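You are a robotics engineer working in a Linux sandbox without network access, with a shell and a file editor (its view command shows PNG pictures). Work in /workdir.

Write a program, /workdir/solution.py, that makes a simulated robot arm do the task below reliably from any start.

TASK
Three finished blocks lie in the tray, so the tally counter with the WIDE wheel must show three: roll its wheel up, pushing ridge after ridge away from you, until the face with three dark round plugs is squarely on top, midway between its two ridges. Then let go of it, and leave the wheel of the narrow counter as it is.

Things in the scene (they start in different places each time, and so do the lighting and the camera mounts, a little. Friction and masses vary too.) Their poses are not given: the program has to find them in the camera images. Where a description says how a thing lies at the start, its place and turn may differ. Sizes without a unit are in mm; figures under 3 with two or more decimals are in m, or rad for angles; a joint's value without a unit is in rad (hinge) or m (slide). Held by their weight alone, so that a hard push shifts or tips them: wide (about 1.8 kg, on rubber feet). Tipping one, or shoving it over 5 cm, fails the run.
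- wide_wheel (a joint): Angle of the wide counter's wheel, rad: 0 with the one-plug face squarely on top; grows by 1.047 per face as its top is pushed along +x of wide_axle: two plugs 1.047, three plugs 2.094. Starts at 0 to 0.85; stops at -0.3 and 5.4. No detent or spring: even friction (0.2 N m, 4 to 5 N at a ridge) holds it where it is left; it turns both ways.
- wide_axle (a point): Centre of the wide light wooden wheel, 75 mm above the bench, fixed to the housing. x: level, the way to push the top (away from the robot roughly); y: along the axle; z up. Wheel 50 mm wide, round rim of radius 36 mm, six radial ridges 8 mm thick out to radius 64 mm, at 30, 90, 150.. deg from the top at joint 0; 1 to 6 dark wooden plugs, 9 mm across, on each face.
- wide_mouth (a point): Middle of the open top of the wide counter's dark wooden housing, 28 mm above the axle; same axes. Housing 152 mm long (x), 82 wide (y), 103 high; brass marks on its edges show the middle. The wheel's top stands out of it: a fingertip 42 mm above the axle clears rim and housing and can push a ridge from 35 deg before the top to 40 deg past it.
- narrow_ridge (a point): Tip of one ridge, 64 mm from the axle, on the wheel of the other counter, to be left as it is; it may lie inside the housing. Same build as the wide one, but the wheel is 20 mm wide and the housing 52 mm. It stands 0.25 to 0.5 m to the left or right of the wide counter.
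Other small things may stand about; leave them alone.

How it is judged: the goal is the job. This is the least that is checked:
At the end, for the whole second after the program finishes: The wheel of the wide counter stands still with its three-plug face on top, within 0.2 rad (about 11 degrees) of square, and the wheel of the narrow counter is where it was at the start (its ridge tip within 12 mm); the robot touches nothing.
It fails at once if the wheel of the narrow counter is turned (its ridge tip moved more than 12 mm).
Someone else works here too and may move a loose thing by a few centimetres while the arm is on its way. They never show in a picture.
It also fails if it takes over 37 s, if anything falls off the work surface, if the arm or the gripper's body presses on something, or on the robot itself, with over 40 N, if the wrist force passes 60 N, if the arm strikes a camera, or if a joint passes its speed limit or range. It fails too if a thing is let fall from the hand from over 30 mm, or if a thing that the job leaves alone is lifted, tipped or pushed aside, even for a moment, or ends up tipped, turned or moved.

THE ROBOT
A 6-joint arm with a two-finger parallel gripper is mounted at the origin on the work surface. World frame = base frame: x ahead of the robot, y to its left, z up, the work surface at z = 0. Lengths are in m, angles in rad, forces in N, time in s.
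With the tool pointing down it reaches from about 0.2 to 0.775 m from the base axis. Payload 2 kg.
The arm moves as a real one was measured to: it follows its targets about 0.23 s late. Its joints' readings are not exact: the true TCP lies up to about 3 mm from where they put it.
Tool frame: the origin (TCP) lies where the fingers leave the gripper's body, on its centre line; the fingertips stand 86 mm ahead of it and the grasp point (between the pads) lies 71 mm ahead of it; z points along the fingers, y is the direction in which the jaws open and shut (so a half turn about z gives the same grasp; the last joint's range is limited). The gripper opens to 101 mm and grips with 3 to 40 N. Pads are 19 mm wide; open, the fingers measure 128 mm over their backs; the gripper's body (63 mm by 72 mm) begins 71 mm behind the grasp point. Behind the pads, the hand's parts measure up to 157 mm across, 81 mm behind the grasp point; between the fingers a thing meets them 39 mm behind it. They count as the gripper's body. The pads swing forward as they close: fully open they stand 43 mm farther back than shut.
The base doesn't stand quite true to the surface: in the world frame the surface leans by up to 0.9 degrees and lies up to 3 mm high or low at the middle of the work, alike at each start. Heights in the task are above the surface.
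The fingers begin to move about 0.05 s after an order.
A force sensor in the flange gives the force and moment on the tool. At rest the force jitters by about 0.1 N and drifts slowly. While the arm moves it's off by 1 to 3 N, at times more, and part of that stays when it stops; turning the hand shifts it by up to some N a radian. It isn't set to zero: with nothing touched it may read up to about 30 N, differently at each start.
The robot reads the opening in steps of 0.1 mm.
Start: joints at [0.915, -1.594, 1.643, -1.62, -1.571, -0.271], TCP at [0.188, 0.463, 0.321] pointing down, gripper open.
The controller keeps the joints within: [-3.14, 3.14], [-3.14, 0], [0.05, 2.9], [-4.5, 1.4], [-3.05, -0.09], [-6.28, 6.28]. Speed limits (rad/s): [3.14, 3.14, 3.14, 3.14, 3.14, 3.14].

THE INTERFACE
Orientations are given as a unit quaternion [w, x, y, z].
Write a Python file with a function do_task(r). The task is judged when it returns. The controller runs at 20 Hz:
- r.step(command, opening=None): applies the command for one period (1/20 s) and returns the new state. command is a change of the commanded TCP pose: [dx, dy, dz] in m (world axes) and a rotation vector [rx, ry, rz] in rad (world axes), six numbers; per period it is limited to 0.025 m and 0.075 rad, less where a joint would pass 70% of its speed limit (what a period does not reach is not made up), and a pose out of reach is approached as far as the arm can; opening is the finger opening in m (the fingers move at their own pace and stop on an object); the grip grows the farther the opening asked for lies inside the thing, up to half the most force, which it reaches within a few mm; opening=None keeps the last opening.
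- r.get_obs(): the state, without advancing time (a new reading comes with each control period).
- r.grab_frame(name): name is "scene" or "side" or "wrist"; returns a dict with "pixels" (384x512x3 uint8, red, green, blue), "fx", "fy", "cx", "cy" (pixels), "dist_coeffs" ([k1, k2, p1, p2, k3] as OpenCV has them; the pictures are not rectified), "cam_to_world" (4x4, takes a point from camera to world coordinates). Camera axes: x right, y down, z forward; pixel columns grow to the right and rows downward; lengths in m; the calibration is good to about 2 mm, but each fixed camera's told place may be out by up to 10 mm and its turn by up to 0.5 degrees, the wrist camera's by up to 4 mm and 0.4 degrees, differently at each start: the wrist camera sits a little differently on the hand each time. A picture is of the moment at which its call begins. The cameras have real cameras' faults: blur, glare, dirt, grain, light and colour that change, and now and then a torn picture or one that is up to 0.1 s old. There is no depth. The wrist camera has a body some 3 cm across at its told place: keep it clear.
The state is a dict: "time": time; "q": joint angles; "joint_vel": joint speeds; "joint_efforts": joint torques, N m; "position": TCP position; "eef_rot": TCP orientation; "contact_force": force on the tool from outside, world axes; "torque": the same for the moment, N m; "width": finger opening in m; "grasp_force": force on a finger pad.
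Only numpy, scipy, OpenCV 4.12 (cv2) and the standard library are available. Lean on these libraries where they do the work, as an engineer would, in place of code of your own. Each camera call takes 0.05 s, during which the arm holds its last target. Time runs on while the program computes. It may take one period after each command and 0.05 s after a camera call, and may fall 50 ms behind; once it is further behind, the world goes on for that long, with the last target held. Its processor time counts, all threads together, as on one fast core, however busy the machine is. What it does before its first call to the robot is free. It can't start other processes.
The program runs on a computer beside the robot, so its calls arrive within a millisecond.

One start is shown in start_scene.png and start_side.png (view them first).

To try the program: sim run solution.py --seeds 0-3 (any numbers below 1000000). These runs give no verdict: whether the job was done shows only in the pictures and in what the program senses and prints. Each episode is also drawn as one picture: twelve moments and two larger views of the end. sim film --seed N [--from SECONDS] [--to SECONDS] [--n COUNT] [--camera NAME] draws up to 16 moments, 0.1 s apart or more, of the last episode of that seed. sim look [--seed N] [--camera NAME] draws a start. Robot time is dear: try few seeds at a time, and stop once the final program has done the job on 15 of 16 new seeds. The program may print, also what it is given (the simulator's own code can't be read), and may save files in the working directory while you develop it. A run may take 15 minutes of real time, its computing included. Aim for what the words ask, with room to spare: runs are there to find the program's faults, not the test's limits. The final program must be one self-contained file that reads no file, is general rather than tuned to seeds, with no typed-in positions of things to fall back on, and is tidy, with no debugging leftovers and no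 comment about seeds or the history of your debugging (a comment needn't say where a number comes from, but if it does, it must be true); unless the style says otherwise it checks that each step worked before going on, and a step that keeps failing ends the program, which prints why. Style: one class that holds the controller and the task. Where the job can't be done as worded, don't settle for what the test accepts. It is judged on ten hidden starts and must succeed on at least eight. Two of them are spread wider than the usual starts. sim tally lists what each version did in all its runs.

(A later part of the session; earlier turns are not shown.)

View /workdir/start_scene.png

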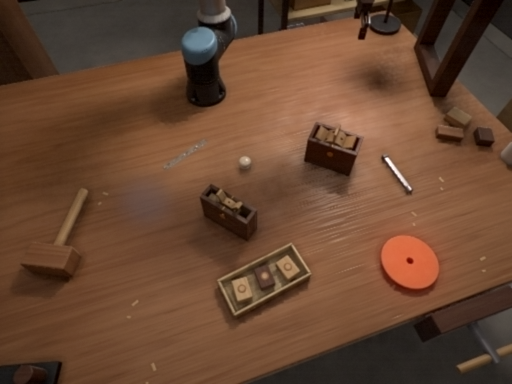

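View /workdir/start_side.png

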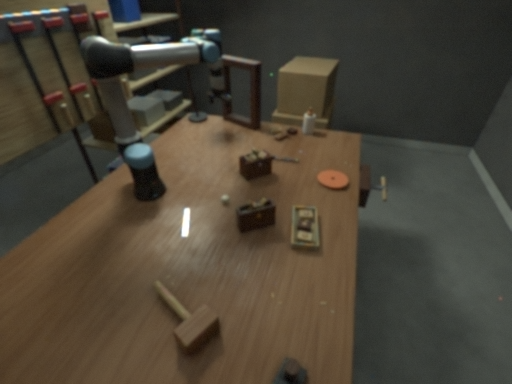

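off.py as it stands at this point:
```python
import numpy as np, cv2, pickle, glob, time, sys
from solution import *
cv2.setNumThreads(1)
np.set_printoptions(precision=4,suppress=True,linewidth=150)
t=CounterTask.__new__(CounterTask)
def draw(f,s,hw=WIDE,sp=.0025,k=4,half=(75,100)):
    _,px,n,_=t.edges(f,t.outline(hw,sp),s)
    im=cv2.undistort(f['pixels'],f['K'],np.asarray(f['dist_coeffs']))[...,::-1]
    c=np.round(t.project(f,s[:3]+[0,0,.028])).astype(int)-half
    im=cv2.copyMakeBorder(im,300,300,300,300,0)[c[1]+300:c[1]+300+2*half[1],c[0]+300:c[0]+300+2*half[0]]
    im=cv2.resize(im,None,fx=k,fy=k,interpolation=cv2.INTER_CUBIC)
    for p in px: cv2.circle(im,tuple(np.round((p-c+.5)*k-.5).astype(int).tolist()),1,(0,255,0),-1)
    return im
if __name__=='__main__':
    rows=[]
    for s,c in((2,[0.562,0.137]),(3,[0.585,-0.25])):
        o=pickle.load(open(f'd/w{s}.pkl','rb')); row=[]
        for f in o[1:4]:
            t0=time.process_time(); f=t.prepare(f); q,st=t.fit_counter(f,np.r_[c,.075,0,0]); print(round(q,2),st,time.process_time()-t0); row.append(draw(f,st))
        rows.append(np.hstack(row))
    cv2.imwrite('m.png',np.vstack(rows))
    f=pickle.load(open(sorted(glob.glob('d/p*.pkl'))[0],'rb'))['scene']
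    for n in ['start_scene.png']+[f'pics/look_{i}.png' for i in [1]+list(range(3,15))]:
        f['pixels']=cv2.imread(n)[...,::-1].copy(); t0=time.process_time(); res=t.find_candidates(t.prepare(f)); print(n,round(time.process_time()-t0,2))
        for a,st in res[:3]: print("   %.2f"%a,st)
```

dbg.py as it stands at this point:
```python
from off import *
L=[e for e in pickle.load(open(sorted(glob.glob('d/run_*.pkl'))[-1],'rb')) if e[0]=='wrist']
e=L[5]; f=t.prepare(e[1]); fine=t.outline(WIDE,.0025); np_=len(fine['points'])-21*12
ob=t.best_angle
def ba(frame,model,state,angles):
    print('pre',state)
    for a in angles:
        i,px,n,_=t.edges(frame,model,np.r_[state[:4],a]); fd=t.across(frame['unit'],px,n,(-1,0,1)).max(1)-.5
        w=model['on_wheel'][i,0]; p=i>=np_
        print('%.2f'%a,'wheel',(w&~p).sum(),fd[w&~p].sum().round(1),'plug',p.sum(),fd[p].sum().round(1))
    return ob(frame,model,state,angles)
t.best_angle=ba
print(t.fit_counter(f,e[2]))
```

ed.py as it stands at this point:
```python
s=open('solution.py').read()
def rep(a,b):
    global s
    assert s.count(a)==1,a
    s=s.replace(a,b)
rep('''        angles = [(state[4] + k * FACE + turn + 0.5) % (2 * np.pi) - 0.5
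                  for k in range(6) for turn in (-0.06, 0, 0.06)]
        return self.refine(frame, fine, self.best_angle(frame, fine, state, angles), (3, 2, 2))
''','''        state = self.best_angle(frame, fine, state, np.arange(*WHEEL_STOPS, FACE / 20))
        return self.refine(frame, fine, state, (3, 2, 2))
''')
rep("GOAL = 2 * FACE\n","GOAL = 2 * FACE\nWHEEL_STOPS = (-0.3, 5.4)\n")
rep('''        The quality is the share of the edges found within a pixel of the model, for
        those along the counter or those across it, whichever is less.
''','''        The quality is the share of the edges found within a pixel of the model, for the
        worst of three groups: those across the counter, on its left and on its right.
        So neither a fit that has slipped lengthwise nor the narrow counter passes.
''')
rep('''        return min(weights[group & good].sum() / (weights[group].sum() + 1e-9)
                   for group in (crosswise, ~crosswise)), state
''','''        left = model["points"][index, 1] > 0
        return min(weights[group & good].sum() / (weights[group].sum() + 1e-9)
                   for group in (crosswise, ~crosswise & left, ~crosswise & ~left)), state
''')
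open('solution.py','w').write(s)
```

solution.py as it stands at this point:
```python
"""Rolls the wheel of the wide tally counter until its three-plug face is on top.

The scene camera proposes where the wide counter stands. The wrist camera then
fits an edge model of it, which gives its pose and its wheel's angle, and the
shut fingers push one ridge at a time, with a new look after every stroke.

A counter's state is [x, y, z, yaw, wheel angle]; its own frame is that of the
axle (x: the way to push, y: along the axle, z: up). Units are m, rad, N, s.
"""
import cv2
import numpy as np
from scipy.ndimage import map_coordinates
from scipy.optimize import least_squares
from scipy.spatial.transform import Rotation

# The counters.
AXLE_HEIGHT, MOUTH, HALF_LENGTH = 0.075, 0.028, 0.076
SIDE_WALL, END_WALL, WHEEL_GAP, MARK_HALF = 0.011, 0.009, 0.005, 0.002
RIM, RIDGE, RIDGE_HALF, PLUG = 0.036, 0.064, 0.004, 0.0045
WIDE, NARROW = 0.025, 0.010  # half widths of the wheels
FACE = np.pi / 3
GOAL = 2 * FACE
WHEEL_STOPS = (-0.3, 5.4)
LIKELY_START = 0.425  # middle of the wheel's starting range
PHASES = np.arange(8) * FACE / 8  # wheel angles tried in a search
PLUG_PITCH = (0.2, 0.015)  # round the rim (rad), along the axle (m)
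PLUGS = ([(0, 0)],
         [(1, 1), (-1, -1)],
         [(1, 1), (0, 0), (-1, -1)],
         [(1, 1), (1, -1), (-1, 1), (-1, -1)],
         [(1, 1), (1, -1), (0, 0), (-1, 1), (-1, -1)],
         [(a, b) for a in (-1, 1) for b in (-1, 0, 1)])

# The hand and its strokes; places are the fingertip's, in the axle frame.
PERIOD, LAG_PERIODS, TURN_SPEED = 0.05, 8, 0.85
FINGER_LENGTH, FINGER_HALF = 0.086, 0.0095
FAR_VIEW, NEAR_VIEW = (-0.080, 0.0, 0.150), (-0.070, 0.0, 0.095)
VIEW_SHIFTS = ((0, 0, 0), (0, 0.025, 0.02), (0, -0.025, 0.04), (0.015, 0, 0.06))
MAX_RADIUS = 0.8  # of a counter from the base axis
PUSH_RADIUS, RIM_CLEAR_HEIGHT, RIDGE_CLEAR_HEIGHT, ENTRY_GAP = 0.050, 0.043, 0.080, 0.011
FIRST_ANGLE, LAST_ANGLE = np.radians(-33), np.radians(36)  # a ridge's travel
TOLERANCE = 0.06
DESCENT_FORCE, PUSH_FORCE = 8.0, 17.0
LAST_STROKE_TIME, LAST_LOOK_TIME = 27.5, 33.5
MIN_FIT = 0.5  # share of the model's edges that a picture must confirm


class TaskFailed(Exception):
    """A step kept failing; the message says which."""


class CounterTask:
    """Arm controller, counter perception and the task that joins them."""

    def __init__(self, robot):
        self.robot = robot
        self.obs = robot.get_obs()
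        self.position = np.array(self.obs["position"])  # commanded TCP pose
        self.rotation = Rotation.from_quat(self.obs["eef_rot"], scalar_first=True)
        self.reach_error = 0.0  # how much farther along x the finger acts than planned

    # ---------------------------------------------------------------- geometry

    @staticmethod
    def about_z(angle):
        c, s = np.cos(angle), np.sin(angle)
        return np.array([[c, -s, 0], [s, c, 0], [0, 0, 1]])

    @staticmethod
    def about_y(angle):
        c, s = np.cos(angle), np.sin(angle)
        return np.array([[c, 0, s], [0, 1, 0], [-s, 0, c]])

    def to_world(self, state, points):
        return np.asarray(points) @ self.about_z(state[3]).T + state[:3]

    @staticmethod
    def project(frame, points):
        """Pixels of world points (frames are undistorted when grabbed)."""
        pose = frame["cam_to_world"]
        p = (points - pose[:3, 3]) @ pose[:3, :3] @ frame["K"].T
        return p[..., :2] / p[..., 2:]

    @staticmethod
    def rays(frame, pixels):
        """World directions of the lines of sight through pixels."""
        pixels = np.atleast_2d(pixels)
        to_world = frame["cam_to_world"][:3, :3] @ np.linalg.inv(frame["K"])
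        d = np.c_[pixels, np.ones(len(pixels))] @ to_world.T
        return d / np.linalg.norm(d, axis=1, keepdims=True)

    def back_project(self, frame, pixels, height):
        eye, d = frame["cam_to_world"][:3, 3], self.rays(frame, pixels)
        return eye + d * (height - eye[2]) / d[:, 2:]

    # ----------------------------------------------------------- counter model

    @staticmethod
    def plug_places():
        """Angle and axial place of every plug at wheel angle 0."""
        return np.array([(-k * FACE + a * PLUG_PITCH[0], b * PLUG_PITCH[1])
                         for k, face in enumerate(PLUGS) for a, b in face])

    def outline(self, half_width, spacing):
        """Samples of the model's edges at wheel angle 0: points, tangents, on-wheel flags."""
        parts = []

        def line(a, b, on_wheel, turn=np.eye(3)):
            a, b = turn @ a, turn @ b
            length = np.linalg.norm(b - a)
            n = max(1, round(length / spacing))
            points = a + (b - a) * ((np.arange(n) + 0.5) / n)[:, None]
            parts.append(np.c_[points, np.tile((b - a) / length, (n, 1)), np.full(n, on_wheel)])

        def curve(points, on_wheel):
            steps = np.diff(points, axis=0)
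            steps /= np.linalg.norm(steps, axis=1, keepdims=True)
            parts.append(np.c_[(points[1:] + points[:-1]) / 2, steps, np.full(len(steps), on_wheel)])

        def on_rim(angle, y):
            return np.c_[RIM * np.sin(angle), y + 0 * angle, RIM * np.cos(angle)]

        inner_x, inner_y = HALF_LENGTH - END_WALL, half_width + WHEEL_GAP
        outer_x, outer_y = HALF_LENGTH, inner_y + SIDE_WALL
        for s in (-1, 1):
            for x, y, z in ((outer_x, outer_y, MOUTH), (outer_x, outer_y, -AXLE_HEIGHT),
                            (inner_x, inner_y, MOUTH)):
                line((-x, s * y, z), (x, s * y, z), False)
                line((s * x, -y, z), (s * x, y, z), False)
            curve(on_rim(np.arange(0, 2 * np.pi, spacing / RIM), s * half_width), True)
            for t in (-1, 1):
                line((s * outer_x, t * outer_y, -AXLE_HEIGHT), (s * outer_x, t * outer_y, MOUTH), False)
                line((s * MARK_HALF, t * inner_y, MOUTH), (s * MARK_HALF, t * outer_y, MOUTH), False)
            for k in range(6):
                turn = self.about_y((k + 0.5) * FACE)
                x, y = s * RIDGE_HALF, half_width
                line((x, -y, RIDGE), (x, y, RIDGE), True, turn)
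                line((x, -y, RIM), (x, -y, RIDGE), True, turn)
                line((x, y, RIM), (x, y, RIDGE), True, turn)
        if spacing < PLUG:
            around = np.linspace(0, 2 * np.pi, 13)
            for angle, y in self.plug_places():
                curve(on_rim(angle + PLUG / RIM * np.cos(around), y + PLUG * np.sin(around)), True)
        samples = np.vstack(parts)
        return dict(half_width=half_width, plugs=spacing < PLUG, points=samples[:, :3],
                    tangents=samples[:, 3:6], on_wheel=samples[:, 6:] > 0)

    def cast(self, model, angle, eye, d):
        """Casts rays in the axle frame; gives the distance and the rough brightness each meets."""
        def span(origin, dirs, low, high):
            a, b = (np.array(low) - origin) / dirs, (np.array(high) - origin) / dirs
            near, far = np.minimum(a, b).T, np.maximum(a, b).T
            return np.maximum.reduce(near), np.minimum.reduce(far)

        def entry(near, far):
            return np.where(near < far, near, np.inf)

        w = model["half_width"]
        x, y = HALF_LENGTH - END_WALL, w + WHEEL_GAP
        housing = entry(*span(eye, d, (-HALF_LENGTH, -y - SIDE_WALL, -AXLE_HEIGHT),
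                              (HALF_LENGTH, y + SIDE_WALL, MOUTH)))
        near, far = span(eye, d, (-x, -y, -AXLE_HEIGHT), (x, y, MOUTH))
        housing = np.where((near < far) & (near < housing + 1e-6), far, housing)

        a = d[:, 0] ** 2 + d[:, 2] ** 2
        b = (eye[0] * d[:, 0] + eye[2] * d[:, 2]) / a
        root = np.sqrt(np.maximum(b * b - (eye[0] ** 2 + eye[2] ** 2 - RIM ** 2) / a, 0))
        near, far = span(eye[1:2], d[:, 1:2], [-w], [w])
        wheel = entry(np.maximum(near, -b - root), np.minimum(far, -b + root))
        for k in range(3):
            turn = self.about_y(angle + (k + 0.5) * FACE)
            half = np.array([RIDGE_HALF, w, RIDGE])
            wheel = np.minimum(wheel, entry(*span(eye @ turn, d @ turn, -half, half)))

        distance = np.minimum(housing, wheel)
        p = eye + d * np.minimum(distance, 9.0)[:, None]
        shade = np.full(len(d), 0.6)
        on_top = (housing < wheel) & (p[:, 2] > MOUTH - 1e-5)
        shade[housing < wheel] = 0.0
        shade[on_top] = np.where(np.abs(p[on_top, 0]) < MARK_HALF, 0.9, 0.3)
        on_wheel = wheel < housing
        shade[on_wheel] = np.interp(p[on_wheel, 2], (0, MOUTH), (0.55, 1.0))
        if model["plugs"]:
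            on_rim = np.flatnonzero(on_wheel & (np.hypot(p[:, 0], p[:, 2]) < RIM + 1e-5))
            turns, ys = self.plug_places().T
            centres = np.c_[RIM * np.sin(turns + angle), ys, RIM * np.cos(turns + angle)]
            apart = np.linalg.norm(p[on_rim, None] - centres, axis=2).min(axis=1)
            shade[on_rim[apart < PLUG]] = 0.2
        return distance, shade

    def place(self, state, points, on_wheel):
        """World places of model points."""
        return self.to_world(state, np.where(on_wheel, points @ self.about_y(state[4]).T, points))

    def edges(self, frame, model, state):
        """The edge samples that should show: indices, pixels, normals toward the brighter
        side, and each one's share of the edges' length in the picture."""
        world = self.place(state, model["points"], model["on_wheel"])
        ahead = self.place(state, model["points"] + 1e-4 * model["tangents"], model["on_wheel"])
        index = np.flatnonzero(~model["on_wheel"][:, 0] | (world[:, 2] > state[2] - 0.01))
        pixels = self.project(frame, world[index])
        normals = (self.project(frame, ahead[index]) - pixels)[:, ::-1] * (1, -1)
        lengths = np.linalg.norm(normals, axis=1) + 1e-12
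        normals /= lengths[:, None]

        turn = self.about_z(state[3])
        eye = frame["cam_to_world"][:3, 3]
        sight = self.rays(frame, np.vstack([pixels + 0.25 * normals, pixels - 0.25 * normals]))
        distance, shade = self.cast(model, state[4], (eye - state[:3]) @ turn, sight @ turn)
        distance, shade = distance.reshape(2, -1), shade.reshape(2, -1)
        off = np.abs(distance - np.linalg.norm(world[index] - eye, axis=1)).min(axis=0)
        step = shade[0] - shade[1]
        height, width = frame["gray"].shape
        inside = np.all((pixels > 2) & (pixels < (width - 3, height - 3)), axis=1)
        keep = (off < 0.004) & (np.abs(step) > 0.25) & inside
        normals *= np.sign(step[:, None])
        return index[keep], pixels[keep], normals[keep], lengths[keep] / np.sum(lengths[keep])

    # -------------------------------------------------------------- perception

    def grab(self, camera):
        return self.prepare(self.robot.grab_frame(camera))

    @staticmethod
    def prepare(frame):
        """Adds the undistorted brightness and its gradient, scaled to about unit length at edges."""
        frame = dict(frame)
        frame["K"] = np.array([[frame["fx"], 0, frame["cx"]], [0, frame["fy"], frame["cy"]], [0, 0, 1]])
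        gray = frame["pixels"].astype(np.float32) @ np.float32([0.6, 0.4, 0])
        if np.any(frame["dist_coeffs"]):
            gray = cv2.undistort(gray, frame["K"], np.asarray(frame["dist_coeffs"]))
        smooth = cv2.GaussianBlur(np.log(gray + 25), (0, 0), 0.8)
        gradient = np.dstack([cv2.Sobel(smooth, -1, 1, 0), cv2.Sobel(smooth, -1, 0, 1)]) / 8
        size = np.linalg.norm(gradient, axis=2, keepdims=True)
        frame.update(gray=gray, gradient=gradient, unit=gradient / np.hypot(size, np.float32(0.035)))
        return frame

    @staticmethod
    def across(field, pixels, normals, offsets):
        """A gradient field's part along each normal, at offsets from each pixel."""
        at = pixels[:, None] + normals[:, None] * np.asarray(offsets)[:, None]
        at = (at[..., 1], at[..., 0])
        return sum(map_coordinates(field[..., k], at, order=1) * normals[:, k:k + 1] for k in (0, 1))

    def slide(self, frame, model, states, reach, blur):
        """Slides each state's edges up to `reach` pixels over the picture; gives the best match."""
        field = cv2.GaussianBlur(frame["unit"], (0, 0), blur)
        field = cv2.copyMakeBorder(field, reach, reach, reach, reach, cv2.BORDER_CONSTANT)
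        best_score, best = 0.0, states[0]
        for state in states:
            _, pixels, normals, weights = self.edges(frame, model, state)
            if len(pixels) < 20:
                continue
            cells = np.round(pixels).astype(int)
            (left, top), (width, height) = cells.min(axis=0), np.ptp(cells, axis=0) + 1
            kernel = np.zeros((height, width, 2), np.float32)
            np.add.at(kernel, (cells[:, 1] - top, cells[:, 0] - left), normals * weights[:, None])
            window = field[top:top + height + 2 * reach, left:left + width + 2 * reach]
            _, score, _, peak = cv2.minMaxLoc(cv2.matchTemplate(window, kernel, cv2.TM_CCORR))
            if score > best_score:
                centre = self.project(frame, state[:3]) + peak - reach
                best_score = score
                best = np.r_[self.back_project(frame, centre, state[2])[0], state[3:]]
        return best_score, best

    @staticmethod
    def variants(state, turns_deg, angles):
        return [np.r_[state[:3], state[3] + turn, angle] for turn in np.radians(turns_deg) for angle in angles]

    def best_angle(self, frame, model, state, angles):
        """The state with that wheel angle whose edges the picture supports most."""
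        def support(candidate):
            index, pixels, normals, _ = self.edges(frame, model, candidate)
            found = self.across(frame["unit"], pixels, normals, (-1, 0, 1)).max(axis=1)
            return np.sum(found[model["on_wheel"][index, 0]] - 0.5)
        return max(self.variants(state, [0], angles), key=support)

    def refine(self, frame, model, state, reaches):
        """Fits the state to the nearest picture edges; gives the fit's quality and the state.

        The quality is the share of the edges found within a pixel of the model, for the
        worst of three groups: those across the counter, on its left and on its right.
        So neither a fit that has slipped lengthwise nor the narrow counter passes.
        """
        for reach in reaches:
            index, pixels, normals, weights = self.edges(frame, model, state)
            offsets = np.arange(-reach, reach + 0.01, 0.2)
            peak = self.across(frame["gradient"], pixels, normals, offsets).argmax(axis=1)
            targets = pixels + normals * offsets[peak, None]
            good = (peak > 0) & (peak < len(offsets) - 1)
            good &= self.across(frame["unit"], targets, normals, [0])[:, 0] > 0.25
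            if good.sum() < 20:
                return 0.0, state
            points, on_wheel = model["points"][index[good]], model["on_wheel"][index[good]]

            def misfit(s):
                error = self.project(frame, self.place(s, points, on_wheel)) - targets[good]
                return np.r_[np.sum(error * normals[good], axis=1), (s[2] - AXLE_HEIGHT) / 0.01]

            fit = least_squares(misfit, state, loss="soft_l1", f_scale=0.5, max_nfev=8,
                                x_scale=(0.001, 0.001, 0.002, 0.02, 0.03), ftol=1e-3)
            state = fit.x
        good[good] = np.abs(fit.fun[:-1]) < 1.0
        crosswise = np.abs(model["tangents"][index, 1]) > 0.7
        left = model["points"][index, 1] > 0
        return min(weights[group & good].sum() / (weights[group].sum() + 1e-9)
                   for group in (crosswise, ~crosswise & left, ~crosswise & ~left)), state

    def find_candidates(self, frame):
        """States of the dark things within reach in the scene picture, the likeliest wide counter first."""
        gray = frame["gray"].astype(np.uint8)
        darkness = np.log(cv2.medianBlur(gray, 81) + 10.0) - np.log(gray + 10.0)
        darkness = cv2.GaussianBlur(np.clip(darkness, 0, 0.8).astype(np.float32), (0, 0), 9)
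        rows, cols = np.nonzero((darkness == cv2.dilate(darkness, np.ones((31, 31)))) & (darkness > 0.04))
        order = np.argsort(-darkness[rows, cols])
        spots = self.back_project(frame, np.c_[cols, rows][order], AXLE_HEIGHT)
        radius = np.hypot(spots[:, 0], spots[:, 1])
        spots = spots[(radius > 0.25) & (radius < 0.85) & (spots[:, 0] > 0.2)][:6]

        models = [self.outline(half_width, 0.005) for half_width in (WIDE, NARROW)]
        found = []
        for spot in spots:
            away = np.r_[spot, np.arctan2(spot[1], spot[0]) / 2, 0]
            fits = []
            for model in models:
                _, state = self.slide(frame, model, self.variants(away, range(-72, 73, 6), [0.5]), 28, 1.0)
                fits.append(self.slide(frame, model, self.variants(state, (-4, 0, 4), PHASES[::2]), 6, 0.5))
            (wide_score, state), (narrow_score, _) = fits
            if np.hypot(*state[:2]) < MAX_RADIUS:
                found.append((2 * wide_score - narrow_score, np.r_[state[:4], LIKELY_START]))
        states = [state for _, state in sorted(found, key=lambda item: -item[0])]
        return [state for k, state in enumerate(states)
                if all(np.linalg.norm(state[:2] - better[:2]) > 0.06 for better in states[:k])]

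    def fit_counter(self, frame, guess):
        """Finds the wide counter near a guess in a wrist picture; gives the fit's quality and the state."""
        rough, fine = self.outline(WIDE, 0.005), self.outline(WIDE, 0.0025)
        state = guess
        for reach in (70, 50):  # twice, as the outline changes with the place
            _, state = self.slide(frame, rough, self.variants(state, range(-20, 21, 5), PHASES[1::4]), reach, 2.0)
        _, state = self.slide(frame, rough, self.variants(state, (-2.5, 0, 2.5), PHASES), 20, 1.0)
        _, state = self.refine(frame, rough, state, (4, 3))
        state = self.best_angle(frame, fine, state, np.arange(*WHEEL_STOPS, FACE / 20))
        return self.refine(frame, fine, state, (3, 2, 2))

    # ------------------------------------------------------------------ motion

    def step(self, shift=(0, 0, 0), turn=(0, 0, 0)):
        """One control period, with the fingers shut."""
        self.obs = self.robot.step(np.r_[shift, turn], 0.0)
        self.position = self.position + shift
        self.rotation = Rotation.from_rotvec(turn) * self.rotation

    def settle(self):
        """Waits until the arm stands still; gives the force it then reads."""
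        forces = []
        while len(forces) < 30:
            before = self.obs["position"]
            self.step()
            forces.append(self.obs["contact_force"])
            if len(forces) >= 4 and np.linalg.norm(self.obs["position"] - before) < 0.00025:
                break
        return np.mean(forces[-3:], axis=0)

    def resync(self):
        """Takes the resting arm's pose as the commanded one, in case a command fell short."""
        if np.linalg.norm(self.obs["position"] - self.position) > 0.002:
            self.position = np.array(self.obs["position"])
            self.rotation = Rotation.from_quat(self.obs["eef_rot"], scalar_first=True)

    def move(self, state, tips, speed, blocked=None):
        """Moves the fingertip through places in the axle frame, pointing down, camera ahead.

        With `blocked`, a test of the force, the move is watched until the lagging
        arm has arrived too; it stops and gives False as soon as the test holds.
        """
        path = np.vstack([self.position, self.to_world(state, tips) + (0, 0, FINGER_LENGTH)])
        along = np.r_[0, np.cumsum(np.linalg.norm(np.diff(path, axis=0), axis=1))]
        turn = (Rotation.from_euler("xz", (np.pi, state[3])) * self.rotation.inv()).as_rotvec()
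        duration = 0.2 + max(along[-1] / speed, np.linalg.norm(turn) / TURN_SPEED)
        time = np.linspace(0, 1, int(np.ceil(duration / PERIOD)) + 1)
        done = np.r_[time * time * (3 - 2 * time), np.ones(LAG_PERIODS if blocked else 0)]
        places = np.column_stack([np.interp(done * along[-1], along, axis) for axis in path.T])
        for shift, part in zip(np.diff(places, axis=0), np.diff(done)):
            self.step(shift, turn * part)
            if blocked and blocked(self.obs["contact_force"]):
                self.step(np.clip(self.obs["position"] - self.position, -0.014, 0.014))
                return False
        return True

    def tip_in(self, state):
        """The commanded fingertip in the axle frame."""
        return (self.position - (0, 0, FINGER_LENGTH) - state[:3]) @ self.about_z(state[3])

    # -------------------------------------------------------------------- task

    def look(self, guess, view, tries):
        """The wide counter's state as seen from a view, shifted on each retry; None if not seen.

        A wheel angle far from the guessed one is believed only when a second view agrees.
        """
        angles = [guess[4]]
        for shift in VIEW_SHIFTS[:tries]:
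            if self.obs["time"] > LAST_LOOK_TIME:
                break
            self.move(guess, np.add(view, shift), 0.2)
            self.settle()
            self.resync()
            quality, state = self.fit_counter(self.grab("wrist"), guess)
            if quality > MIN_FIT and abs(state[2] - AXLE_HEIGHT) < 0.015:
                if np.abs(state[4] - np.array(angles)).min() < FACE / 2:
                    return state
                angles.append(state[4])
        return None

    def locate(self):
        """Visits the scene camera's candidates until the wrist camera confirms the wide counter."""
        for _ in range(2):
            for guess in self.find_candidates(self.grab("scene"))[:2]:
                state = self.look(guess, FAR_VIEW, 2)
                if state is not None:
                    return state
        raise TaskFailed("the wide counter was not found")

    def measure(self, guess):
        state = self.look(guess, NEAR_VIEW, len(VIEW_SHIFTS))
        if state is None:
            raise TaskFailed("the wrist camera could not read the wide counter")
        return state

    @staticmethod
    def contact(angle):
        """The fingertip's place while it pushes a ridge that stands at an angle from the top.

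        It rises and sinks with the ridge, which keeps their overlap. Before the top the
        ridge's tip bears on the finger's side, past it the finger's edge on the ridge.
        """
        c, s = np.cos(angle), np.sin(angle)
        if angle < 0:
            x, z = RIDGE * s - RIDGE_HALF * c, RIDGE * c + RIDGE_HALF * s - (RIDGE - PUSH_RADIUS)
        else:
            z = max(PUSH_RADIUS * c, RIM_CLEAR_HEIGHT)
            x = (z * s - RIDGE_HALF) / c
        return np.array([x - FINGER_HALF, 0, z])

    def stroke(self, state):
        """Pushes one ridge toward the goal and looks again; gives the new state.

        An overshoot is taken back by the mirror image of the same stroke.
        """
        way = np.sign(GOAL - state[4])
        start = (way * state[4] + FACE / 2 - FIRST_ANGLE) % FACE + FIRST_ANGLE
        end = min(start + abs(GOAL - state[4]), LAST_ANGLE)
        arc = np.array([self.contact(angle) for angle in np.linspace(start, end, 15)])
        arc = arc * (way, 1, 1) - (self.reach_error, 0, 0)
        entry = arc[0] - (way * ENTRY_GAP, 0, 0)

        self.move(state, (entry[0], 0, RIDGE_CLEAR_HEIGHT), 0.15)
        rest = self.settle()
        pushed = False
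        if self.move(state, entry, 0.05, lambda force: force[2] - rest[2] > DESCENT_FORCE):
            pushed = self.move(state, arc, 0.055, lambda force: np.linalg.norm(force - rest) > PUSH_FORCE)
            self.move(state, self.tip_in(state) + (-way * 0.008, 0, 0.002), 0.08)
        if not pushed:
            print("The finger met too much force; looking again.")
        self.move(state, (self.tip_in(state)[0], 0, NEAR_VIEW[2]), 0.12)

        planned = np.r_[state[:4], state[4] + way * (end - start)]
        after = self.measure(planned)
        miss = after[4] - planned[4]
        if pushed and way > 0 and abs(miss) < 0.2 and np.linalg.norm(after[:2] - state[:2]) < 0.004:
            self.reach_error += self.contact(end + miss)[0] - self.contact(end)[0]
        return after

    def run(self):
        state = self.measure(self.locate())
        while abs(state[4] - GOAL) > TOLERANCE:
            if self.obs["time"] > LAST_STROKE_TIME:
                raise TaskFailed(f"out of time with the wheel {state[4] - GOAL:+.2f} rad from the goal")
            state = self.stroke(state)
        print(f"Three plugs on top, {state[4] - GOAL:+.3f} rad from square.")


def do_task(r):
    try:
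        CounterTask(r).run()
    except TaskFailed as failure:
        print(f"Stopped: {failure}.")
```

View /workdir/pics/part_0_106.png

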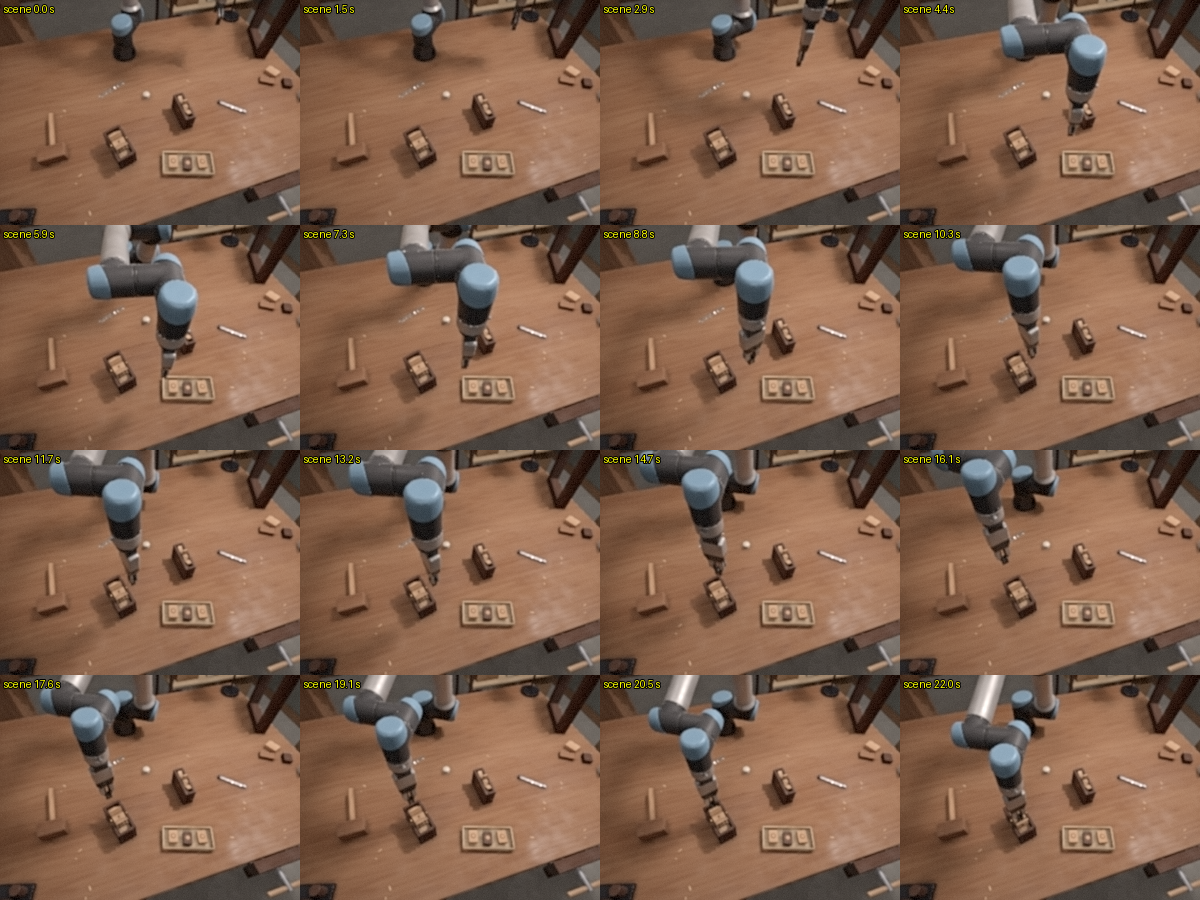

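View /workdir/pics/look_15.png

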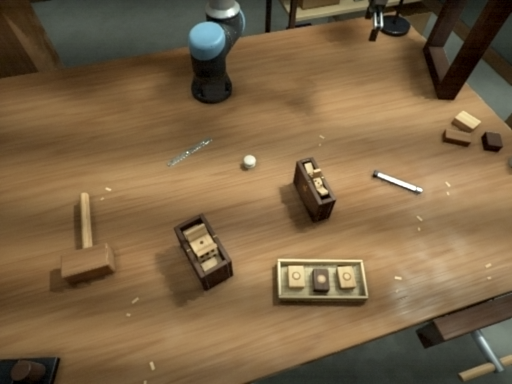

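```bash
cd /workdir; for s in $(seq 200 239); do sim look --seed $s >/dev/null; done; ls pics/look* | wc -l
cat > sc.py <<'E'
from off import *
from multiprocessing import Pool
import solution,re
f0=pickle.load(open(sorted(glob.glob('d/p*.pkl'))[1],'rb'))['scene']
fs=[dict(f0,pixels=cv2.imread(f'pics/look_{i}.png')[...,::-1].copy()) for i in [15,1]+list(range(3,15))+list(range(16,56))]
def one(f):
    t0=time.process_time(); g=t.prepare(f); c=t.find_candidates(g); dt=time.process_time()-t0
    im=draw(g,c[0],sp=.005,k=2,half=(50,50)); return im,dt,c[0]
with Pool(4) as p: R=p.map(one,fs)
ims=[r[0] for r in R]; print(np.mean([r[1] for r in R])); S=np.array([r[2] for r in R]); print(S.min(0),S.max(0))
cv2.imwrite('m.png',np.vstack([np.hstack(ims[i:i+9]) for i in range(0,54,9)]))
E
OPENBLAS_NUM_THREADS=1 python3 sc.py
```

View /workdir/m.png

```text
55
1.082118642185185
[ 0.3859 -0.3173  0.075  -0.9298  0.425 ] [0.7111 0.2995 0.075  0.809  0.425 ]
```

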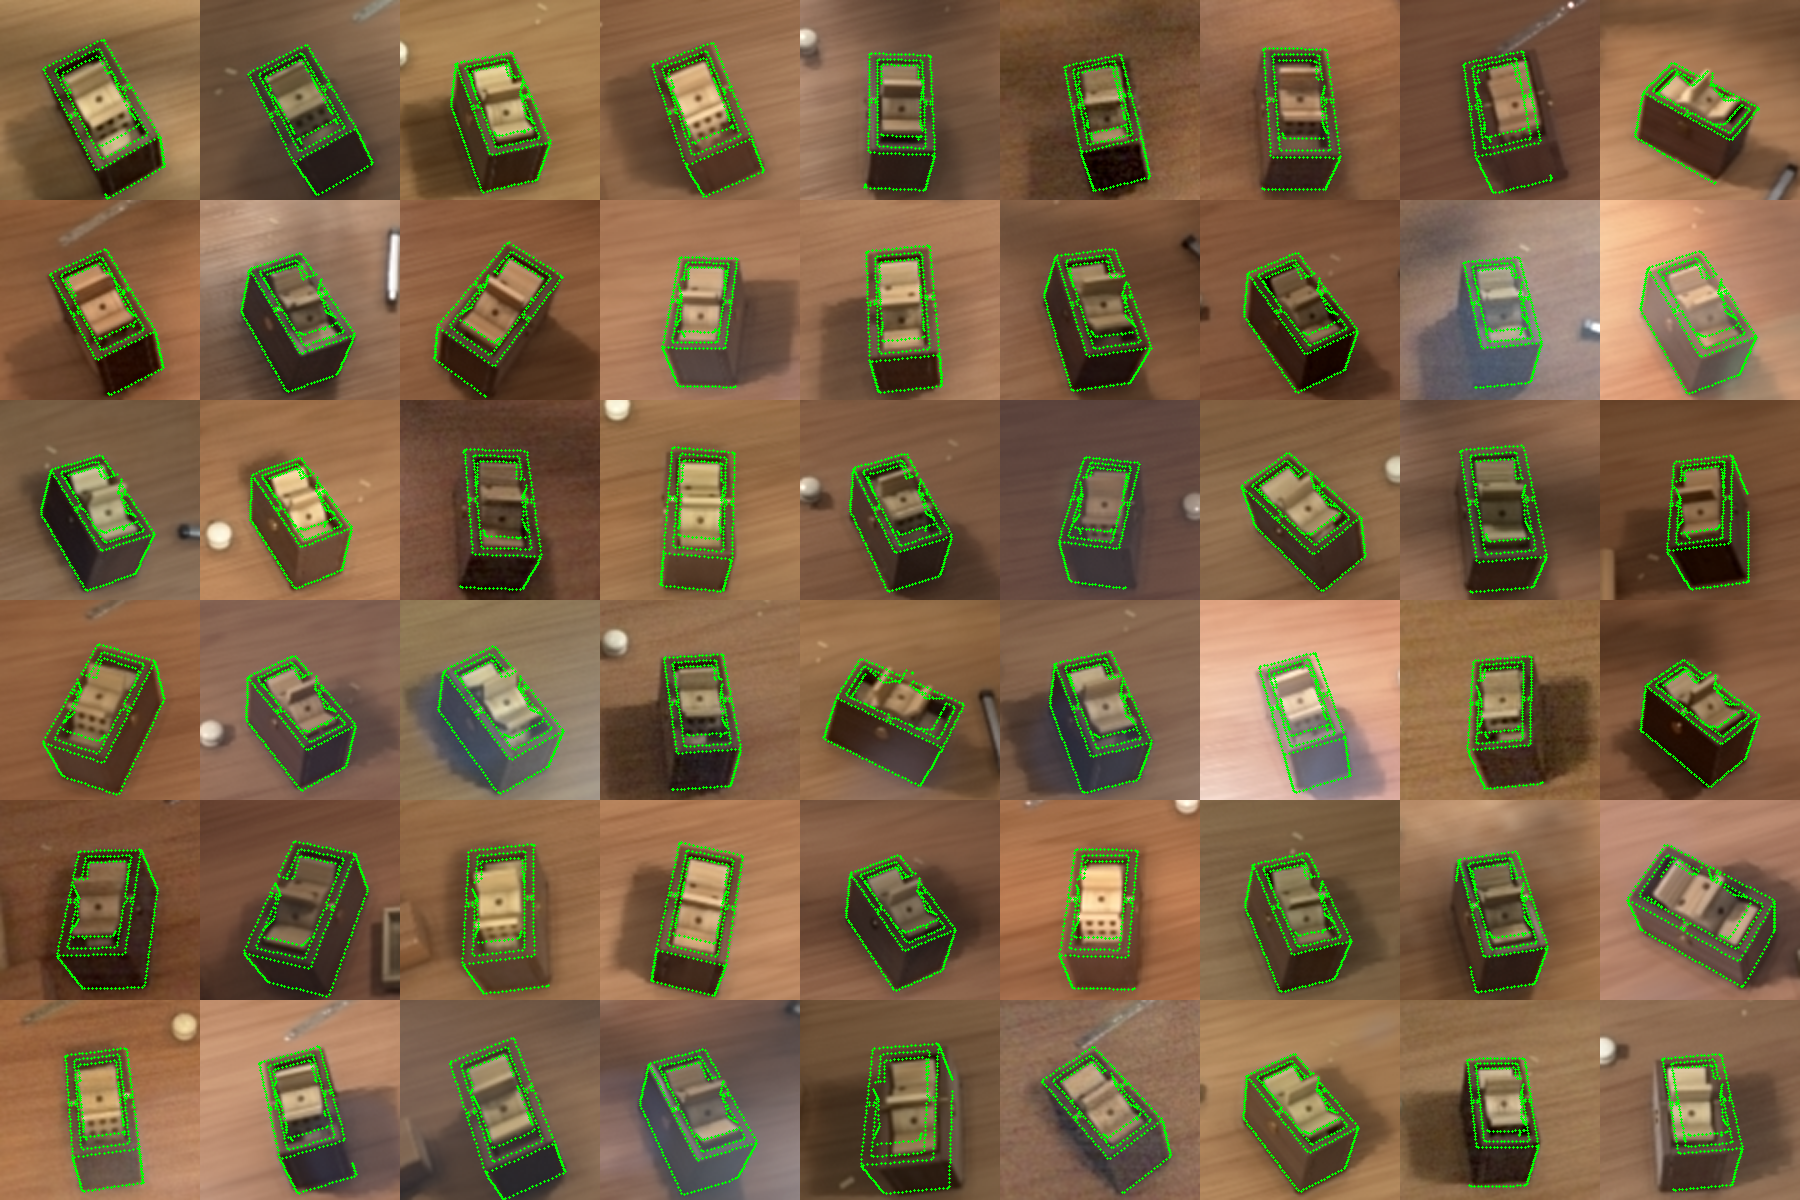

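```bash
cd /workdir; cat > probe3.py <<'E'
import pickle
def do_task(r):
    r.get_obs(); pickle.dump(r.grab_frame('scene'),open('d/s106.pkl','wb'))
E
sim run probe3.py --seeds 106 | head -1
cat > dbg.py <<'E'
from off import *
f=t.prepare(pickle.load(open('d/s106.pkl','rb'))); cv2.imwrite('m.png',cv2.resize(f['pixels'][...,::-1],None,fx=2,fy=2))
sl=t.slide
def s2(frame,model,states,reach,blur):
    r=sl(frame,model,states,reach,blur); print(model['half_width'],reach,t.project(frame,states[0][:3]).round(),'%.2f'%r[0],r[1],t.project(frame,r[1][:3]).round()); return r
t.slide=s2
print(t.find_candidates(f))
E
python3 dbg.py
```

View /workdir/m.png

```text
seed 106: ran (1.35 s)
0.025 28 [310. 210.] 0.29 [ 0.5497  0.1763  0.075  -0.1049  0.5   ] [317. 187.]
0.025 6 [317. 187.] 0.41 [ 0.5379  0.172   0.075  -0.1748  0.    ] [314. 184.]
0.01 28 [310. 210.] 0.44 [ 0.5372  0.1693  0.075  -0.0002  0.5   ] [313. 184.]
0.01 6 [313. 184.] 0.64 [0.5379 0.172  0.075  0.0696 0.5236] [314. 184.]
0.025 28 [449.  82.] 0.31 [ 0.2119  0.8042  0.075  -0.3211  0.5   ] [443.  71.]
0.025 6 [443.  71.] 0.36 [ 0.2167  0.8011  0.075  -0.2513  0.    ] [443.  72.]
0.01 28 [449.  82.] 0.29 [0.2234 0.805  0.075  0.7261 0.5   ] [445.  73.]
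0.01 6 [445.  73.] 0.33 [0.2262 0.7949 0.075  0.7261 0.    ] [443.  74.]
0.025 28 [211. 280.] 0.37 [ 0.6881 -0.1953  0.075  -1.265   0.5   ] [196. 269.]
0.025 6 [196. 269.] 0.44 [ 0.6832 -0.1943  0.075  -1.3348  0.2618] [196. 267.]
0.01 28 [211. 280.] 0.46 [ 0.7024 -0.191   0.075  -1.265   0.5   ] [199. 274.]
0.01 6 [199. 274.] 0.49 [ 0.6999 -0.1904  0.075  -1.3348  0.5236] [199. 273.]
0.025 28 [319. 299.] 0.27 [0.7979 0.0539 0.075  1.2936 0.5   ] [309. 283.]
0.025 6 [309. 283.] 0.37 [0.7973 0.0516 0.075  1.2238 0.7854] [308. 283.]
0.01 28 [319. 299.] 0.21 [0.8041 0.0162 0.075  1.2936 0.5   ] [295. 290.]
0.01 6 [295. 290.] 0.30 [0.8129 0.0129 0.075  1.2936 0.7854] [295. 294.]
0.025 28 [ 80. 281.] 0.20 [ 0.6029 -0.4654  0.075  -1.5694  0.5   ] [ 78. 267.]
0.025 6 [ 78. 267.] 0.24 [ 0.5971 -0.4583  0.075  -1.4995  0.    ] [ 81. 264.]
0.01 28 [ 80. 281.] 0.21 [ 0.6068 -0.4609  0.075  -1.5694  0.5   ] [ 80. 268.]
0.01 6 [ 80. 268.] 0.27 [ 0.6133 -0.4565  0.075  -1.4995  0.    ] [ 82. 270.]
0.025 28 [457. 142.] 0.28 [0.5011 0.6764 0.075  0.9754 0.5   ] [460. 137.]
0.025 6 [460. 137.] 0.32 [0.5011 0.6764 0.075  0.9754 0.5236] [460. 137.]
0.01 28 [457. 142.] 0.29 [0.5265 0.7058 0.075  0.9754 0.5   ] [473. 141.]
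0.01 6 [473. 141.] 0.32 [0.5265 0.7058 0.075  0.9754 0.5236] [473. 141.]
[array([0.7973, 0.0516, 0.075 , 1.2238, 0.425 ]), array([ 0.6832, -0.1943,  0.075 , -1.3348,  0.425 ]), array([ 0.5971, -0.4583,  0.075 , -1.4995,  0.425 ]), array([ 0.5379,  0.172 ,  0.075 , -0.1748,  0.425 ])]
```

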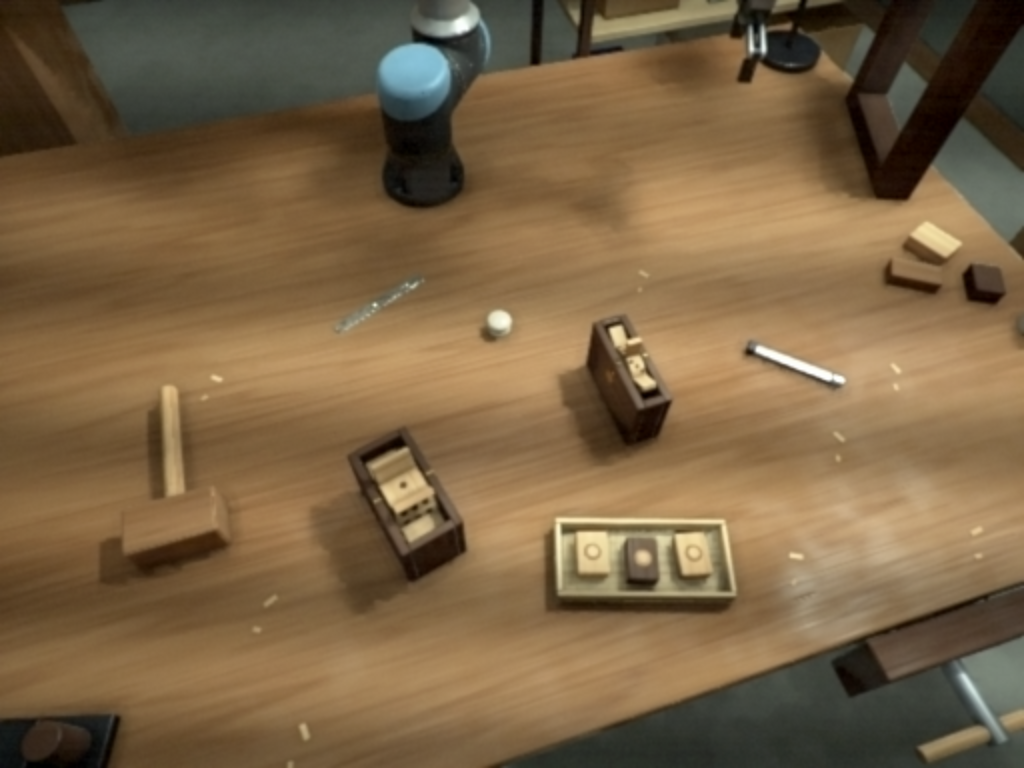

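```bash
cd /workdir; cp solution.py old.py; cat > ed.py <<'E'
s=open('solution.py').read()
def rep(a,b):
    global s
    assert s.count(a)==1,a
    s=s.replace(a,b)
rep("(0, 0), 9)","(0, 0), 12)")
rep("(darkness > 0.04)","(darkness > 0.03)")
rep('''        spots = self.back_project(frame, np.c_[cols, rows][order], AXLE_HEIGHT)
''','''        spots = self.back_project(frame, np.c_[cols, rows][order], AXLE_HEIGHT / 2)  # walls are darkest
''')
rep("(radius < 0.85) & (spots[:, 0] > 0.2)","(radius < 0.85) & (spots[:, 0] > 0.15)")
rep("away = np.r_[spot, np.arctan2","away = np.r_[spot[:2], AXLE_HEIGHT, np.arctan2")
rep("[0.5]), 28, 1.0)","[0.5]), 45, 1.0)")
rep("(-4, 0, 4), PHASES[::2]), 6, 0.5)","range(-6, 7, 3), PHASES[::3]), 10, 0.5)")
open('solution.py','w').write(s)
E
python3 ed.py
cat > sc2.py <<'E'
from off import *
from multiprocessing import Pool
f0=pickle.load(open(sorted(glob.glob('d/p*.pkl'))[1],'rb'))['scene']
fs=[dict(f0,pixels=cv2.imread(f'pics/look_{i}.png')[...,::-1].copy()) for i in [15,1]+list(range(3,15))+list(range(16,56))]
fs+=[pickle.load(open('d/s106.pkl','rb'))]+[e[1] for p in glob.glob('d/run_*') for e in pickle.load(open(p,'rb')) if e[0]=='scene']
def load(n):
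    src=open(n).read().replace("        states = [state for _, state in sorted(found","        self.found=sorted(found,key=lambda i:-i[0])\n        states = [state for _, state in sorted(found"); g={}; exec(src,g); return g['CounterTask'].__new__(g['CounterTask'])
A,B=load('old.py'),load('solution.py')
def one(f):
    g=t.prepare(f); o=[]
    for T in (A,B):
        t0=time.process_time(); c=T.find_candidates(g); dt=time.process_time()-t0
        sec=max([s for s,st in T.found if np.linalg.norm(st[:2]-c[0][:2])>.06]+[0]); o.append((c[0],T.found[0][0],sec,dt))
    return np.linalg.norm(o[0][0][:2]-o[1][0][:2]),o[0][0][3]-o[1][0][3],o[0][1]-o[0][2],o[1][1]-o[1][2],o[1][1],o[1][3],*o[1][0][[0,1,3]]
with Pool(4) as p: R=np.array(p.map(one,fs))
print(len(R),'margins old',np.sort(R[:,2])[:6],'new',np.sort(R[:,3])[:6],'time',R[:,5].max())
for i,r in enumerate(R):
    if r[0]>.012 or abs(r[1])>.12 or r[3]<.15: print(i,r)
E
OPENBLAS_NUM_THREADS=1 python3 sc2.py
```

```text
62 margins old [0.0463 0.049  0.1027 0.1393 0.1485 0.2302] new [0.0884 0.1776 0.1934 0.2066 0.237  0.2647] time 1.5234347060000033
7 [ 0.0231 -0.0725  0.0463  0.0884  0.3998  1.3746  0.4818 -0.1969  0.0759]
53 [ 0.0215  0.1421  0.1485  0.237   0.4513  1.4584  0.5583  0.0785 -0.2998]
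54 [ 0.2707  0.9721  0.049   0.4136  0.8583  1.4082  0.6381 -0.1674  0.2517]
```

```bash
cd /workdir; for r in 300-303 304-307 308-311 312-315; do sim run solution.py --seeds $r | grep -v -e drawn -e printed; done
python3 -c "
import cv2,glob,numpy as np
ims=[]
for s in range(300,316):
    im=cv2.imread(glob.glob(f'pics/film_*_{s}.png')[0]); w=im[675:975,210:440].copy(); cv2.putText(w,str(s),(4,20),0,.6,(255,255,255),2)
    ims.append(np.hstack([w,np.vstack([cv2.resize(im[:225,:300],(200,150)),cv2.resize(im[450:675,900:],(200,150))])]))
cv2.imwrite('m.png',np.vstack([np.hstack(ims[i:i+4]) for i in range(0,16,4)]))"; sim tally | tail -2
```

View /workdir/m.png

```text
seed 300: ran (21.87 s, 3.27 s of it while the program computed)
  peaks (forces smoothed over 0.04 s; joint_speed as a share of its limit): {'wrist_N': 8.27, 'joint_speed': 0.27}
    Three plugs on top, +0.015 rad from square.
seed 301: ran (21.77 s, 3.12 s of it while the program computed)
  peaks (forces smoothed over 0.04 s; joint_speed as a share of its limit): {'wrist_N': 8.45, 'joint_speed': 0.31}
    Three plugs on top, +0.014 rad from square.
seed 302: ran (21.07 s, 3.02 s of it while the program computed)
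  peaks (forces smoothed over 0.04 s; joint_speed as a share of its limit): {'wrist_N': 11.31, 'joint_speed': 0.24}
    Three plugs on top, +0.004 rad from square.
seed 303: ran (22.12 s, 3.32 s of it while the program computed)
  peaks (forces smoothed over 0.04 s; joint_speed as a share of its limit): {'wrist_N': 8.9, 'joint_speed': 0.24}
    Three plugs on top, +0.004 rad from square.
4 run
seed 304: ran (20.53 s, 3.08 s of it while the program computed)
  peaks (forces smoothed over 0.04 s; joint_speed as a share of its limit): {'wrist_N': 10.93, 'joint_speed': 0.18}
    Three plugs on top, -0.006 rad from square.
seed 305: ran (21.82 s, 3.22 s of it while the program computed)
  peaks (forces smoothed over 0.04 s; joint_speed as a share of its limit): {'wrist_N': 8.11, 'joint_speed': 0.28}
    Three plugs on top, -0.025 rad from square.
seed 306: ran (21.61 s, 3.06 s of it while the program computed)
  peaks (forces smoothed over 0.04 s; joint_speed as a share of its limit): {'wrist_N': 9.75, 'joint_speed': 0.29}
    Three plugs on top, +0.015 rad from square.
seed 307: ran (20.51 s, 3.16 s of it while the program computed)
  peaks (forces smoothed over 0.04 s; joint_speed as a share of its limit): {'wrist_N': 12.31, 'joint_speed': 0.19}
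    Three plugs on top, -0.005 rad from square.
4 run
seed 308: ran (21.78 s, 3.18 s of it while the program computed)
  peaks (forces smoothed over 0.04 s; joint_speed as a share of its limit): {'wrist_N': 6.75, 'joint_speed': 0.31}
    Three plugs on top, +0.008 rad from square.
seed 309: ran (20.59 s, 3.04 s of it while the program computed)
  peaks (forces smoothed over 0.04 s; joint_speed as a share of its limit): {'wrist_N': 8.36, 'joint_speed': 0.22}
    Three plugs on top, -0.005 rad from square.
seed 310: ran (20.73 s, 3.13 s of it while the program computed)
  peaks (forces smoothed over 0.04 s; joint_speed as a share of its limit): {'wrist_N': 11.76, 'joint_speed': 0.17}
    Three plugs on top, -0.005 rad from square.
seed 311: ran (20.07 s, 3.17 s of it while the program computed)
  peaks (forces smoothed over 0.04 s; joint_speed as a share of its limit): {'wrist_N': 10.17, 'joint_speed': 0.19}
    Three plugs on top, -0.003 rad from square.
4 run
seed 312: ran (19.92 s, 2.92 s of it while the program computed)
  peaks (forces smoothed over 0.04 s; joint_speed as a share of its limit): {'wrist_N': 9.35, 'joint_speed': 0.25}
    Three plugs on top, +0.027 rad from square.
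seed 313: ran (18.99 s, 2.64 s of it while the program computed)
  peaks (forces smoothed over 0.04 s; joint_speed as a share of its limit): {'wrist_N': 7.9, 'joint_speed': 0.17}
    Three plugs on top, +0.013 rad from square.
seed 314: ran (24.99 s, 4.24 s of it while the program computed)
  peaks (forces smoothed over 0.04 s; joint_speed as a share of its limit): {'wrist_N': 8.98, 'joint_speed': 0.31}
    Three plugs on top, +0.014 rad from square.
seed 315: ran (20.32 s, 2.88 s of it while the program computed)
  peaks (forces smoothed over 0.04 s; joint_speed as a share of its limit): {'wrist_N': 8.39, 'joint_speed': 0.17}
    Three plugs on top, +0.007 rad from square.
4 run
version 8, probe3.py: 1 runs, on seeds 106; peak wrist force 0 N, highest fall 0 mm, largest shift of a thing to be left alone 0 mm
version 9, solution.py as it stands: 16 runs, on seeds 300-315; peak wrist force 12 N, highest fall 0 mm, largest shift of a thing to be left alone 0 mm
```

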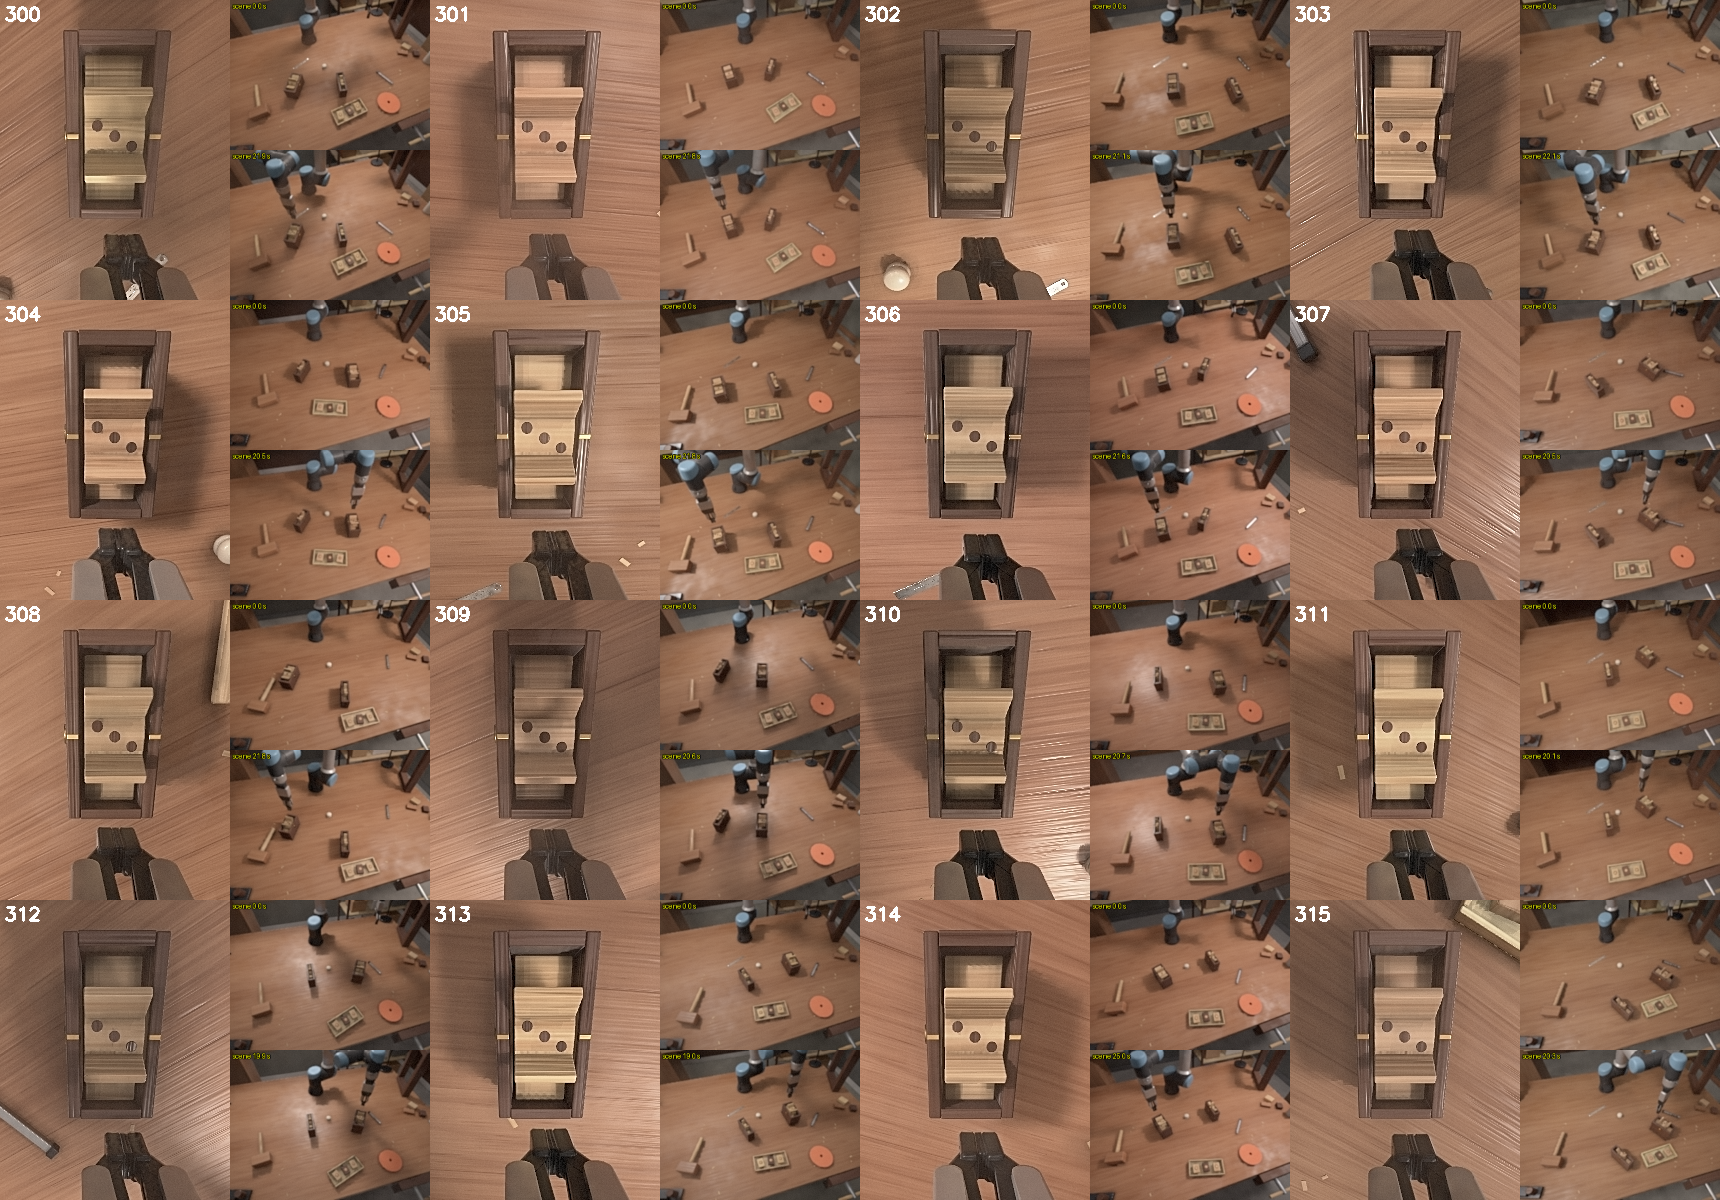

